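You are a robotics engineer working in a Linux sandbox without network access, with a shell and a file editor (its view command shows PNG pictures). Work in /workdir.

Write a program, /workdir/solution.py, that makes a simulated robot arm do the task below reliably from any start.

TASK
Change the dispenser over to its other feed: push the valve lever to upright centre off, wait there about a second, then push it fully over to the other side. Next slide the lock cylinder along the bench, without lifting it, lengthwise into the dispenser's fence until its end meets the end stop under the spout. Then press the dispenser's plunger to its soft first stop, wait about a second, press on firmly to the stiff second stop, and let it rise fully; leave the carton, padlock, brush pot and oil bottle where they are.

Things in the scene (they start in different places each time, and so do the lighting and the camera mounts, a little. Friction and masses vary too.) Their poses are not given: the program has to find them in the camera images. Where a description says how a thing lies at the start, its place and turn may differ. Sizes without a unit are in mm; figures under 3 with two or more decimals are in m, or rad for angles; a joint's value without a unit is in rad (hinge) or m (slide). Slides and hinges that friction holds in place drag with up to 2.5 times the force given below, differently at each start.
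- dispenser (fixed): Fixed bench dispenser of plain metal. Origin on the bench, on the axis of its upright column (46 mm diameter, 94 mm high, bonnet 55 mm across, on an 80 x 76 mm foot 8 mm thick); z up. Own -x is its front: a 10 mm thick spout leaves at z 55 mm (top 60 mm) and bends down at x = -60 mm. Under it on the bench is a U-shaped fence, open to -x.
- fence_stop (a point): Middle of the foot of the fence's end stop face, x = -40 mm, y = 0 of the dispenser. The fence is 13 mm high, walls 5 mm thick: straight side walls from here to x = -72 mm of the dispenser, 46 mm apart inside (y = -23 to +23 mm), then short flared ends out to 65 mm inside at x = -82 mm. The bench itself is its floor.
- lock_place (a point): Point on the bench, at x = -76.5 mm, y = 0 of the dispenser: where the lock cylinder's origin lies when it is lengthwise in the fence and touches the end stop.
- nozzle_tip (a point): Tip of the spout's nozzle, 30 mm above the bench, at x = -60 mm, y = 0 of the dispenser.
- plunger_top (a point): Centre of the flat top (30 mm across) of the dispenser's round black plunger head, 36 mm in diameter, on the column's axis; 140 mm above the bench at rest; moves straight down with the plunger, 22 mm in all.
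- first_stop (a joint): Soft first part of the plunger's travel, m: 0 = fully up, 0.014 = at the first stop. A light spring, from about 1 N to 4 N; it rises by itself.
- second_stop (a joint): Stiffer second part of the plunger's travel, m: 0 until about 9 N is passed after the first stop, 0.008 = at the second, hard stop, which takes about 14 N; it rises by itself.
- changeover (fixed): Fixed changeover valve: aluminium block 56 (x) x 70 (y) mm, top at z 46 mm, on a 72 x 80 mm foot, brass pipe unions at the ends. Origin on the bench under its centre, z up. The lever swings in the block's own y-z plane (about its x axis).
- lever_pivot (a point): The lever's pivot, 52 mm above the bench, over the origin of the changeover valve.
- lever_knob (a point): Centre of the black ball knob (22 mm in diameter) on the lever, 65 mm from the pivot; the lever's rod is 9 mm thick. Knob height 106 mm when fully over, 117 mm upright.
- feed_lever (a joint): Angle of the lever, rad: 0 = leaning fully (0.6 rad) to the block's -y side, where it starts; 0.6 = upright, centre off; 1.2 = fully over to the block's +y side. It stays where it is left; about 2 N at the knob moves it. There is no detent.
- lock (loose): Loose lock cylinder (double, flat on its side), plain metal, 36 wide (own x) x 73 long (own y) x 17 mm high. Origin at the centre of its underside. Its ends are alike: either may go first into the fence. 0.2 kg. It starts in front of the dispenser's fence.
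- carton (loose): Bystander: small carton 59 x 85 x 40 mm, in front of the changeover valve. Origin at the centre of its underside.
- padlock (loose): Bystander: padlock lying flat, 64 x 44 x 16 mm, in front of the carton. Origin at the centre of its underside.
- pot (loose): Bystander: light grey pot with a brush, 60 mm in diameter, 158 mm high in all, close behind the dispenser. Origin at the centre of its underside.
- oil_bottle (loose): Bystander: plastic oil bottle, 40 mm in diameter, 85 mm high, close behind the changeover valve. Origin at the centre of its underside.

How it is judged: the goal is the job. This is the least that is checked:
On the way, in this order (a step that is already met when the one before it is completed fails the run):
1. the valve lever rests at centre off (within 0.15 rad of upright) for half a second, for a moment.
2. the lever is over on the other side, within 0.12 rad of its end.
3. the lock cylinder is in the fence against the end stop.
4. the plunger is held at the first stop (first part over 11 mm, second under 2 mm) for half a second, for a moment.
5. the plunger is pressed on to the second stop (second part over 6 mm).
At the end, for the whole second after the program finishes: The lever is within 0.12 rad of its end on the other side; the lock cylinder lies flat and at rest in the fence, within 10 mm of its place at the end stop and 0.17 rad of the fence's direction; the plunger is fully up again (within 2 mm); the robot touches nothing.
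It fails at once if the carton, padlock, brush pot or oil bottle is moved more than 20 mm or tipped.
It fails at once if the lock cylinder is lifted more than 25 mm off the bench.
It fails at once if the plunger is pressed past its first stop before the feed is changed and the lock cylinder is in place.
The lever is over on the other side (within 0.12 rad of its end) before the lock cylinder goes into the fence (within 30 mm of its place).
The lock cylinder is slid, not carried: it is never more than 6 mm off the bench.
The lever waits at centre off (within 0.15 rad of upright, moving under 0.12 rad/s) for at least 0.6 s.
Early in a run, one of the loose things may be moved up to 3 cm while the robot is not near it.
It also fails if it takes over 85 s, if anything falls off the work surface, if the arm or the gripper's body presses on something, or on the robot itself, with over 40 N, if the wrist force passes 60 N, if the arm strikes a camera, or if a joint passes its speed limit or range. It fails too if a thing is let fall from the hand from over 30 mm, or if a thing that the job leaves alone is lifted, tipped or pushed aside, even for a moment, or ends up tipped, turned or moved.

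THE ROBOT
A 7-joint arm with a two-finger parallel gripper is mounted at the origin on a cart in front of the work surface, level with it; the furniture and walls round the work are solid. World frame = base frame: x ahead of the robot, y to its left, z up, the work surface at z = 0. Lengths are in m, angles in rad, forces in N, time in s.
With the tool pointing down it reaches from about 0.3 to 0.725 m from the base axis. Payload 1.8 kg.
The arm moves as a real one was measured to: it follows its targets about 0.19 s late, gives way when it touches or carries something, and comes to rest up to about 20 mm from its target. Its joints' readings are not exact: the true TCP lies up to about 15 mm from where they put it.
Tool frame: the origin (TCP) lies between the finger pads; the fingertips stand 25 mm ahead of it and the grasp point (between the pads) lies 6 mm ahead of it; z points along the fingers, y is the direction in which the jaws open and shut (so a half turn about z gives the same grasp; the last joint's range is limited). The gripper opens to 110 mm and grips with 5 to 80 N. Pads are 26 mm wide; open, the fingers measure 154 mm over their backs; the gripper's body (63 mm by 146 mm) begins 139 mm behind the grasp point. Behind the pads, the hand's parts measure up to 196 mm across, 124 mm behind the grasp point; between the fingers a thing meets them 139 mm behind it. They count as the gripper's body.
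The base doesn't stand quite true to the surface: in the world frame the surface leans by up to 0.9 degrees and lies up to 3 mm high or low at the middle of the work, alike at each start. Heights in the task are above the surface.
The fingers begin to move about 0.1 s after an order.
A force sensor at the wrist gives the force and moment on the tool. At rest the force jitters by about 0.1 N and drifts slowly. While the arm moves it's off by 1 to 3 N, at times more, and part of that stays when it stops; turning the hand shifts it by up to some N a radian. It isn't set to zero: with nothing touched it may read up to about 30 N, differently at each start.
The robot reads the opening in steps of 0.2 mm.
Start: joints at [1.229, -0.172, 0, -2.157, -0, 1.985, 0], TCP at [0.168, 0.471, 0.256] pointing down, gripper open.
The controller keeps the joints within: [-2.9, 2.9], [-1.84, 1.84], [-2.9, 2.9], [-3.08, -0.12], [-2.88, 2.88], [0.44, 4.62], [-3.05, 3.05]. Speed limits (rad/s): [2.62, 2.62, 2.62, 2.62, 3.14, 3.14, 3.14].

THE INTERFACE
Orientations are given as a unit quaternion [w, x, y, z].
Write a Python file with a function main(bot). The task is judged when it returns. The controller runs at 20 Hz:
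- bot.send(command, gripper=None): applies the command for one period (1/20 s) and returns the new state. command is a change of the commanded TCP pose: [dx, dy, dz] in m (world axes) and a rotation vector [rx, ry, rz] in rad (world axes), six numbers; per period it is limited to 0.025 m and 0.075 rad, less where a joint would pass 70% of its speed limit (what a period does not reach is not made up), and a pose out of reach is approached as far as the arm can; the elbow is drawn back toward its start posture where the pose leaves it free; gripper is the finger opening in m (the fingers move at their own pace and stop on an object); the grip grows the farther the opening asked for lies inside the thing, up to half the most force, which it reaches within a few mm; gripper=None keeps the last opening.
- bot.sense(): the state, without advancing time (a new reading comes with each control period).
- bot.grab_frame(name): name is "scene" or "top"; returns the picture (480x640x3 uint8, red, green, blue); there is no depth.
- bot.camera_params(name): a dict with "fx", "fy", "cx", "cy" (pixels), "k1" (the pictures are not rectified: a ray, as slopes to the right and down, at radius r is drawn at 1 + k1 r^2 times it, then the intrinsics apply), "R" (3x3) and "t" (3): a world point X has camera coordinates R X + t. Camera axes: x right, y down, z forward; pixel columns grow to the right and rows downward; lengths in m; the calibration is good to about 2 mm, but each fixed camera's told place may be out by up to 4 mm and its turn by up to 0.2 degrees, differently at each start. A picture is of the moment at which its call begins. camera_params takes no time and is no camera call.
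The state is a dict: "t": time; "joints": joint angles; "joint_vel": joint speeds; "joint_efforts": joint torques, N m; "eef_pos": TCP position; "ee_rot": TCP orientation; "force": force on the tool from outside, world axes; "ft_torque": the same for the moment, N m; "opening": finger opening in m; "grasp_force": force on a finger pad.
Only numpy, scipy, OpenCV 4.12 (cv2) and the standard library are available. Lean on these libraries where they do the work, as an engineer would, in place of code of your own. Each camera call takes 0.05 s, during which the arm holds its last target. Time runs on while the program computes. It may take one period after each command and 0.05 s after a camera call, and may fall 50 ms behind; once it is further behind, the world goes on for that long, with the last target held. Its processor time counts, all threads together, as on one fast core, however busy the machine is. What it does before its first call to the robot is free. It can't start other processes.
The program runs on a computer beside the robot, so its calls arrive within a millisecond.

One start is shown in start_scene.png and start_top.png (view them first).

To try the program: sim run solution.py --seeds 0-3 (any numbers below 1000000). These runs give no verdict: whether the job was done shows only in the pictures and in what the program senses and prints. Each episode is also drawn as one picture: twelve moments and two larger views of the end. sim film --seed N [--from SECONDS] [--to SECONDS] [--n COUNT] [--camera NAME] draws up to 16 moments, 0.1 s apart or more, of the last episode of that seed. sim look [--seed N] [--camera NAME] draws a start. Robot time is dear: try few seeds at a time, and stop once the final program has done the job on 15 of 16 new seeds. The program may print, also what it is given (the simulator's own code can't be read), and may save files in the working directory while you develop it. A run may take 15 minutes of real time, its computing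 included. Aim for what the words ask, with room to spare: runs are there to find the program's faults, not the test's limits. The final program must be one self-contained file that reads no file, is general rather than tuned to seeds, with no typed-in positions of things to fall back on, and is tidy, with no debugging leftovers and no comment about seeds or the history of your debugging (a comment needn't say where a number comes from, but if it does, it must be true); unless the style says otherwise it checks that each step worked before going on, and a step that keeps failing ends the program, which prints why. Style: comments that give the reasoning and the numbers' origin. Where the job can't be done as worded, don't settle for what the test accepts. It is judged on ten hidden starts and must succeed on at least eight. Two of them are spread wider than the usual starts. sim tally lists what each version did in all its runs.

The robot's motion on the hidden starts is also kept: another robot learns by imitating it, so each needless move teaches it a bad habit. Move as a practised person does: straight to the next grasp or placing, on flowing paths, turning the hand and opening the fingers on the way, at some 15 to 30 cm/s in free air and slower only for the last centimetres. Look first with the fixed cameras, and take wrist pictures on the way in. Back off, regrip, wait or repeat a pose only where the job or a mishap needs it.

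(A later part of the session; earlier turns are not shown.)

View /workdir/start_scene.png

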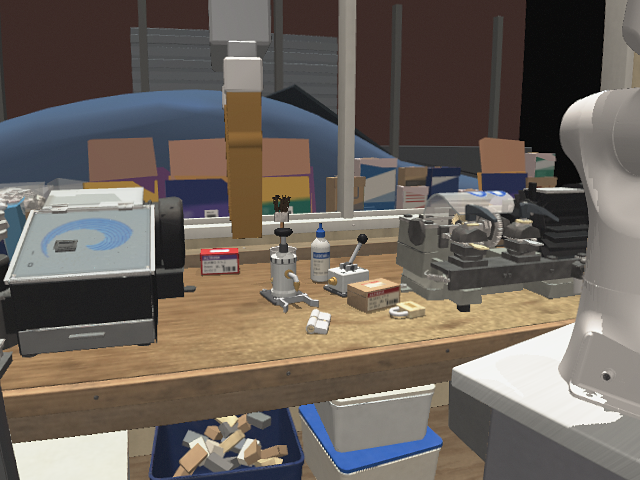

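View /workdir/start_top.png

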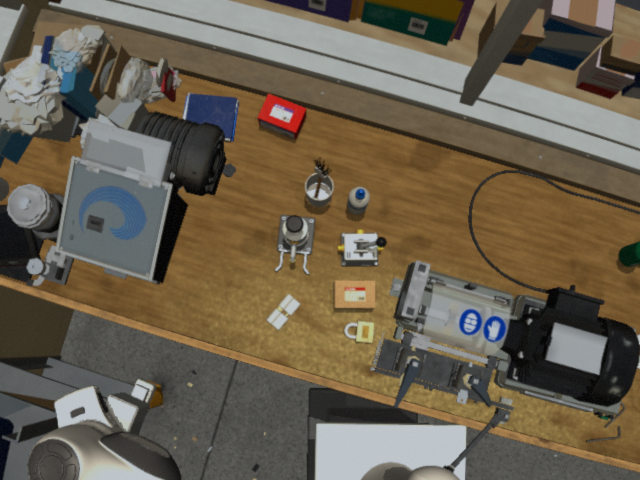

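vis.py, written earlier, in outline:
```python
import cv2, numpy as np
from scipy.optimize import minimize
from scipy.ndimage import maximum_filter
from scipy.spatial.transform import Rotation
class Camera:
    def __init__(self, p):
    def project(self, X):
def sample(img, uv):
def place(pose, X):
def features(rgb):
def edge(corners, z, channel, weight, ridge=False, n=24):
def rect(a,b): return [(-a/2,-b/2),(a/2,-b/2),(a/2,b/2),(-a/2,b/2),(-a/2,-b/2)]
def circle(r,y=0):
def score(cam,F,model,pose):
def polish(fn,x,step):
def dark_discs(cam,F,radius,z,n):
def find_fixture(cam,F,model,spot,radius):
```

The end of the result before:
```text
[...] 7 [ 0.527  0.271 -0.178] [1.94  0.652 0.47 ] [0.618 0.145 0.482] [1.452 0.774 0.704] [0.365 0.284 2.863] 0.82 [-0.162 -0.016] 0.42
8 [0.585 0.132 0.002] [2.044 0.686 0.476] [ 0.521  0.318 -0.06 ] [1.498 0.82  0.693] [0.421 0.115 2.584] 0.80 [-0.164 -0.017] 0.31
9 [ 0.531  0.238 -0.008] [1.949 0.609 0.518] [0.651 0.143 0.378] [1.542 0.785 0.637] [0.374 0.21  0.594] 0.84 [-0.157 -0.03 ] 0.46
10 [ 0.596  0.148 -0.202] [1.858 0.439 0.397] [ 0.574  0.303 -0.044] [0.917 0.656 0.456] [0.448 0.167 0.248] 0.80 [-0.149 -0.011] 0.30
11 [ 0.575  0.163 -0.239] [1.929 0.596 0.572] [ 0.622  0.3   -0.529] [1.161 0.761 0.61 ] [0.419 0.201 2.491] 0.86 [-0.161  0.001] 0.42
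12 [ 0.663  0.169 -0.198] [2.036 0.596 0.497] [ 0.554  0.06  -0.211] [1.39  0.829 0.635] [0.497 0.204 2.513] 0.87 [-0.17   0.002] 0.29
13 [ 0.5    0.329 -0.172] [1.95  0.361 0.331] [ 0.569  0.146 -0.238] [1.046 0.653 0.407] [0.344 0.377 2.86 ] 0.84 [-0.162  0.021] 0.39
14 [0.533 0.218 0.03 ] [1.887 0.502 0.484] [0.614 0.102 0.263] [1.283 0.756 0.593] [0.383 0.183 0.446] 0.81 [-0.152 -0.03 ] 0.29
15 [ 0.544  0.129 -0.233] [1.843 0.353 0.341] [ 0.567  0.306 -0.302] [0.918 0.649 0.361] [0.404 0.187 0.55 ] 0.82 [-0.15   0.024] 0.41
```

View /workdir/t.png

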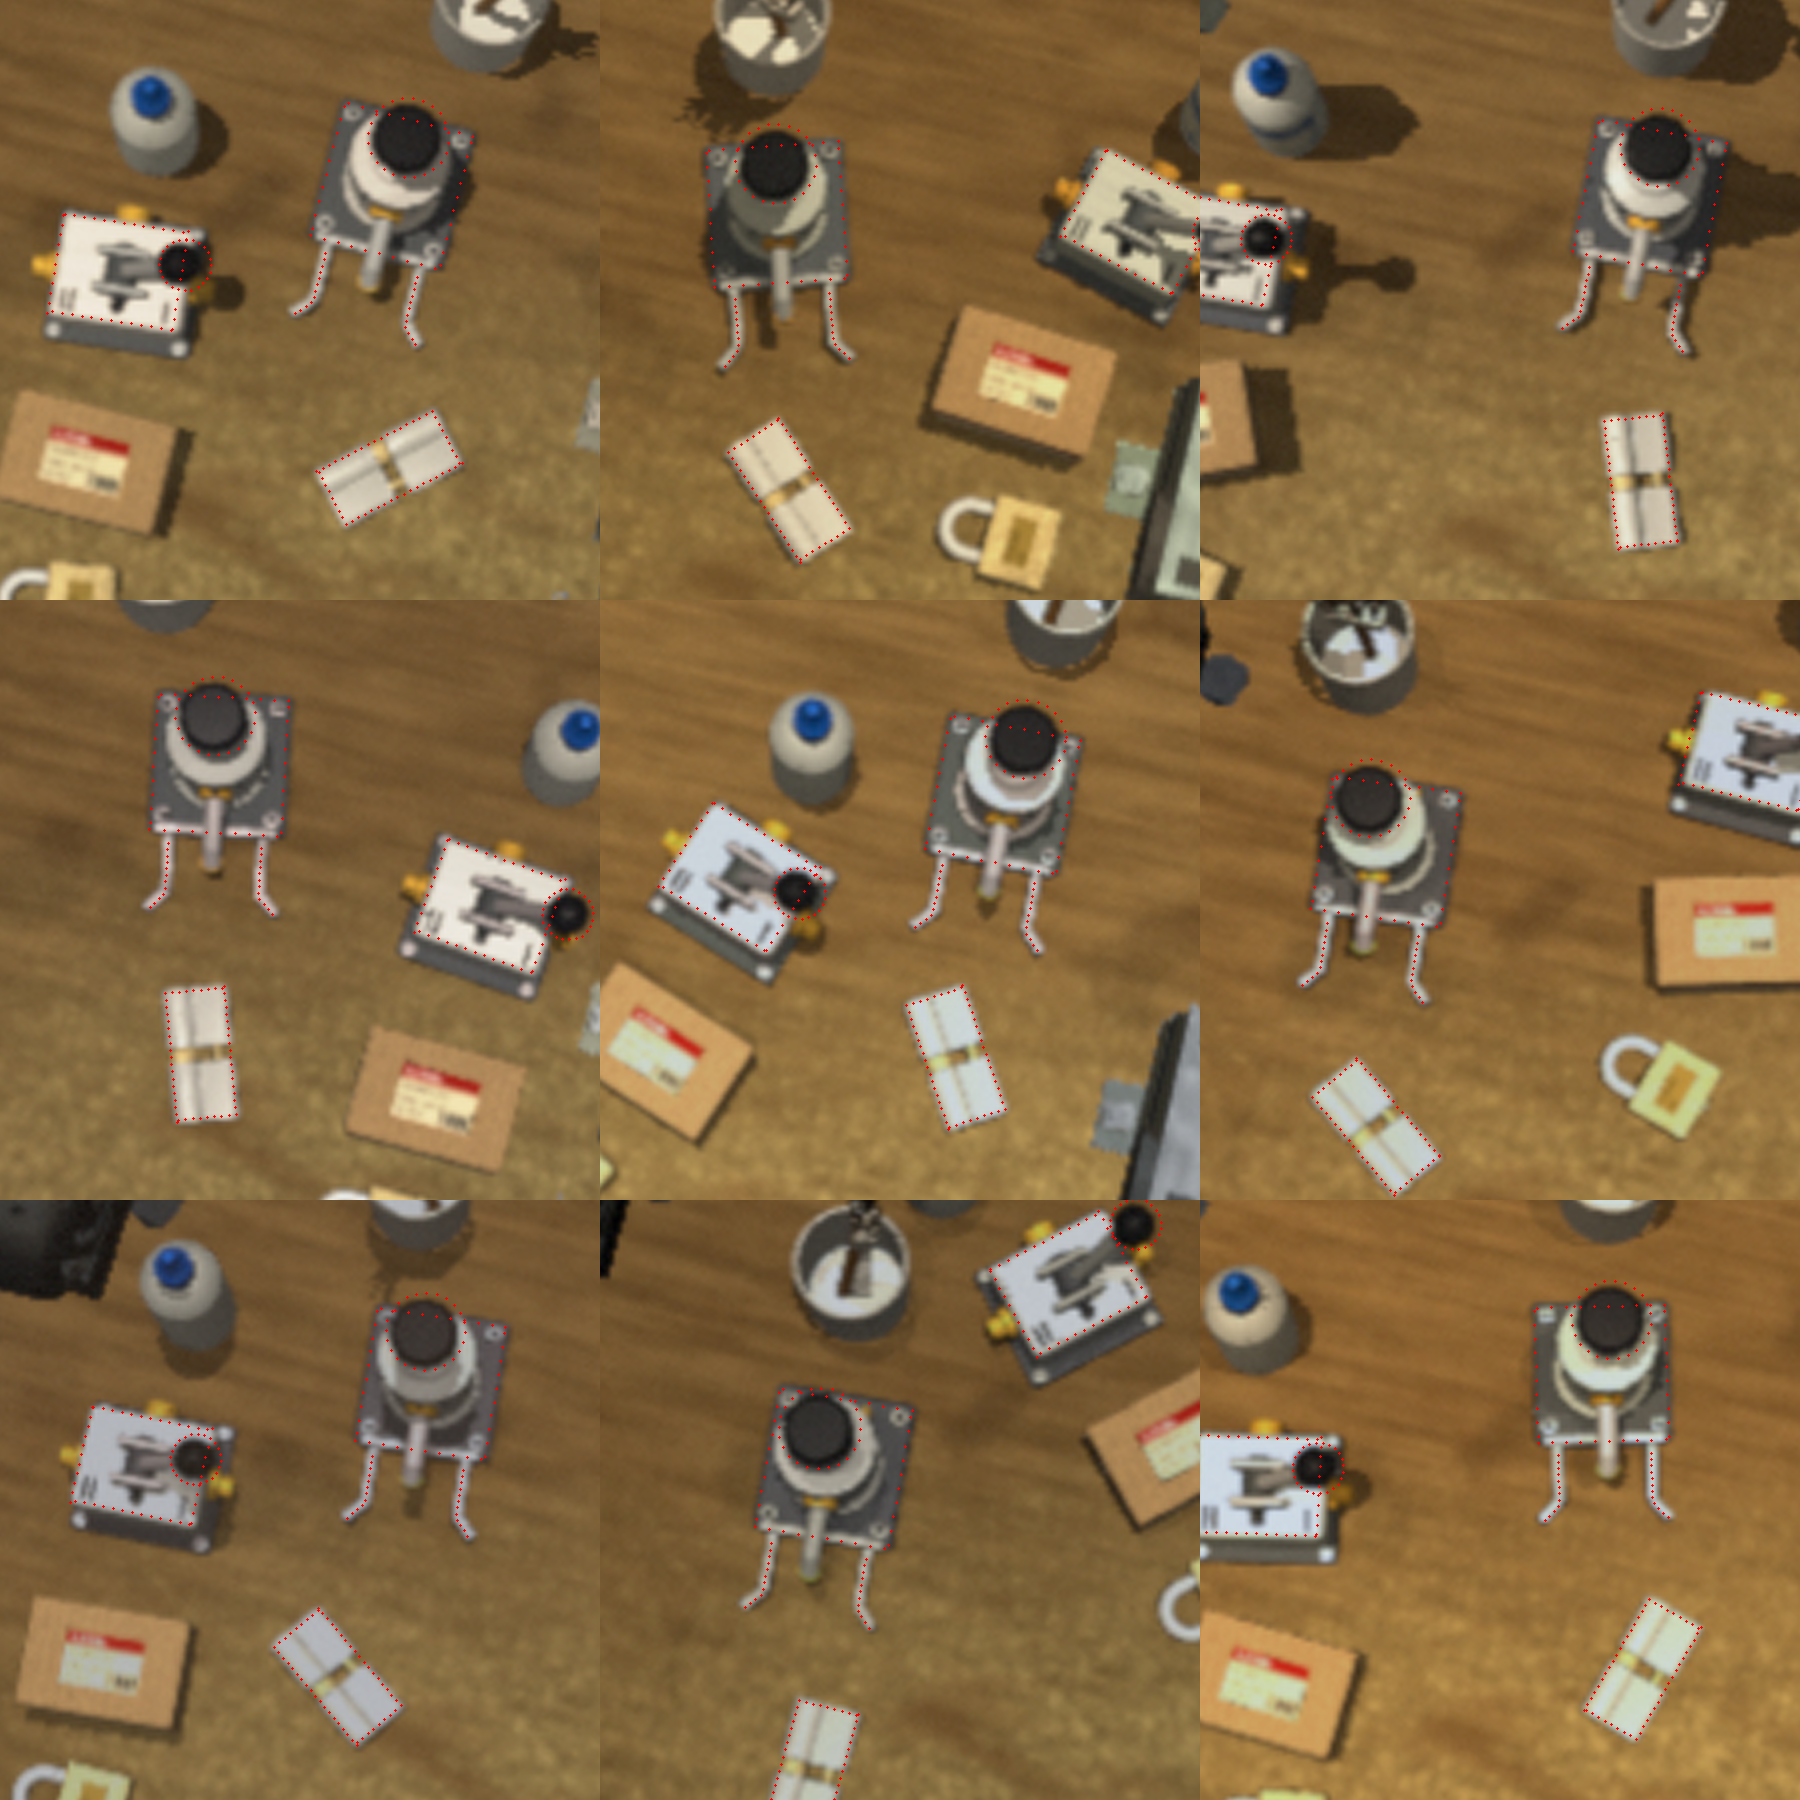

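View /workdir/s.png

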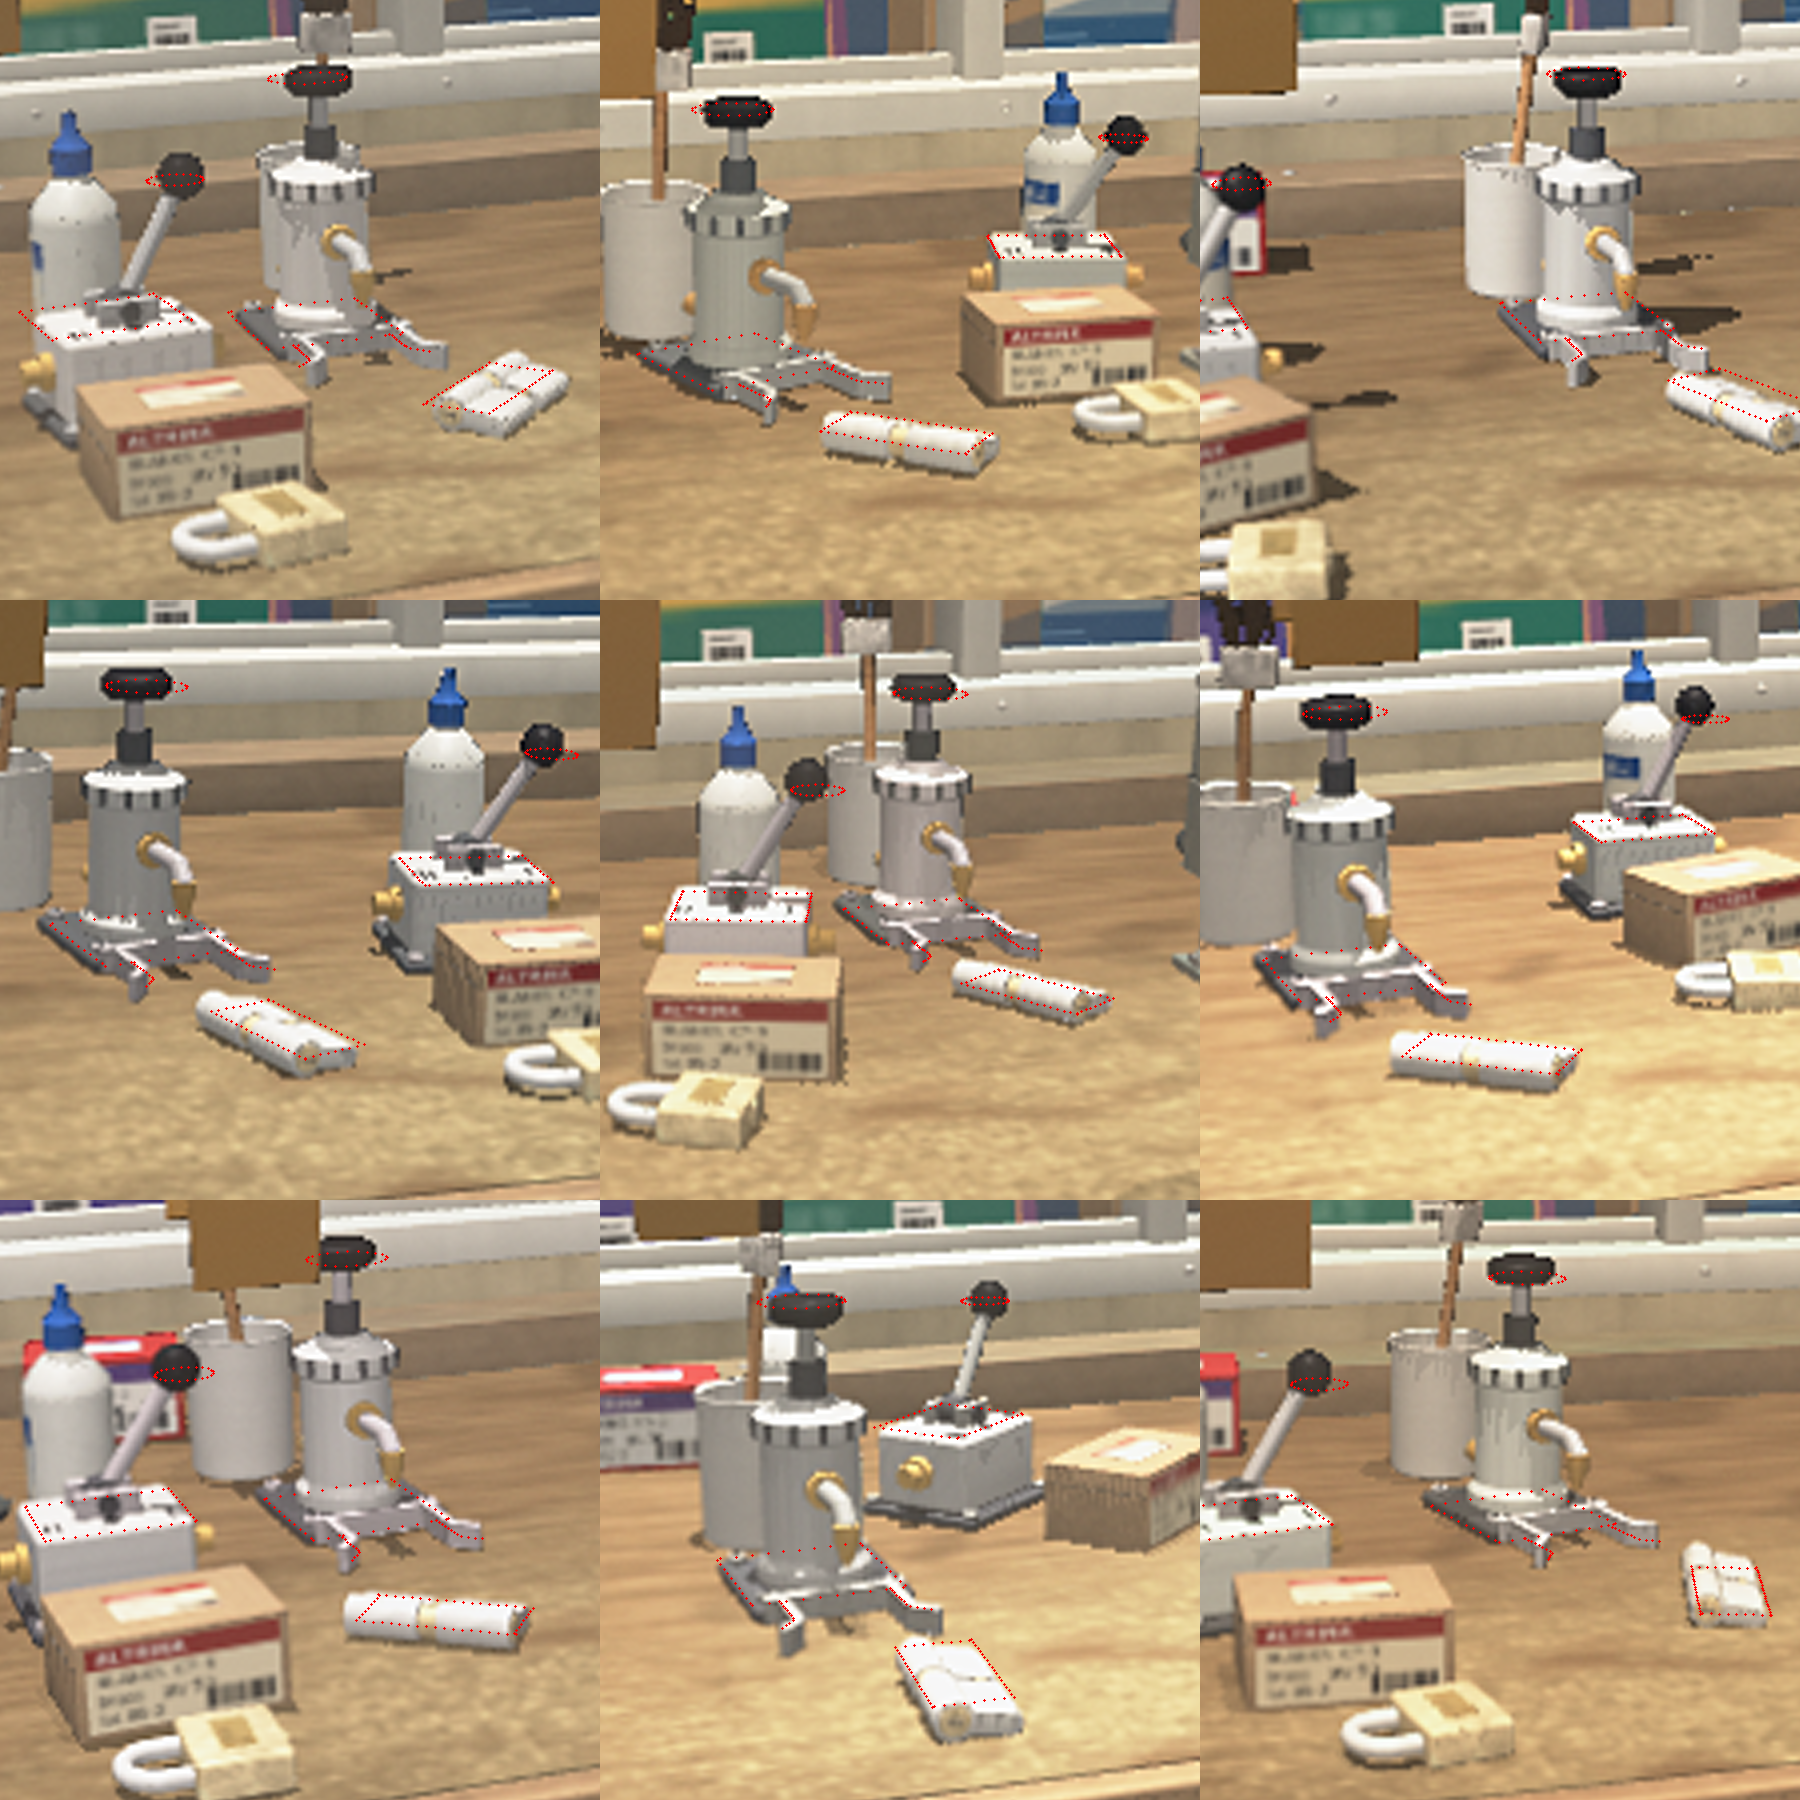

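```bash
cd /workdir; cat > t2.py <<'E'
from u import *; from vis import *
from scipy.optimize import least_squares
np.set_printoptions(precision=4,suppress=True,linewidth=200)
cams,log,pics=pickle.load(open('p2_913.pkl','rb'))
sc=[(s,im) for n,s,im in pics if n=='scene']; tp=[(s,im) for n,s,im in pics if n=='top']
cam=Camera(cams['scene']); top=Camera(cams['top'])
# rectified views in the tool's planes
out=[]
for k,plane in((5,'y'),(7,'x'),(0,'x')):
    s,im=sc[k]; R=Rotation.from_quat(s['ee_rot'],scalar_first=True)
    a,z=np.meshgrid(np.arange(-100,100,.25) if plane=='y' else np.arange(-50,50,.25),np.arange(-230,40,.25))
    X=np.stack([0*a,a,z] if plane=='y' else [a,0*a+(-s['opening']*500 if R.apply([0,1,0])[0]>0 else s['opening']*500),z],-1)*MM
    o=sample(im,cam.project(R.apply(X.reshape(-1,3)).reshape(X.shape)+s['eef_pos']))
    o[30%10*4::40,::4]=255; o[::4,::40]=255; o[920,:]=(255,0,0); o[:,o.shape[1]//2]=(255,0,0)
    out.append(o)
save('z.png',np.hstack(out))
# cap circles
obs=[]
for s,im in tp[1:8]:
    g=cv2.GaussianBlur(im[...,0],(0,0),1)
    R=Rotation.from_quat(s['ee_rot'],scalar_first=True); u=top.project(s['eef_pos']+R.apply([0,0,-.45]))
    C=cv2.HoughCircles(g,cv2.HOUGH_GRADIENT_ALT,1,10,param1=150,param2=.7,minRadius=18,maxRadius=35)[0]
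    c=C[np.linalg.norm(C[:,:2]-u,axis=1).argmin()]; print(u,c); obs.append((s,c))
E
python3 t2.py
```

View /workdir/z.png

```text
[166.7156 270.1132] [177.     277.      27.1851]
[253.8633 220.526 ] [260.     227.      26.6732]
[418.0835 148.645 ] [411.     160.      26.0711]
[387.0487 149.3935] [379.     160.      23.2083]
[333.4599 252.3849] [337.     258.      25.7875]
[336.9581 258.1084] [338.     263.      24.4609]
[336.1893 258.8285] [338.     263.      24.9492]
```

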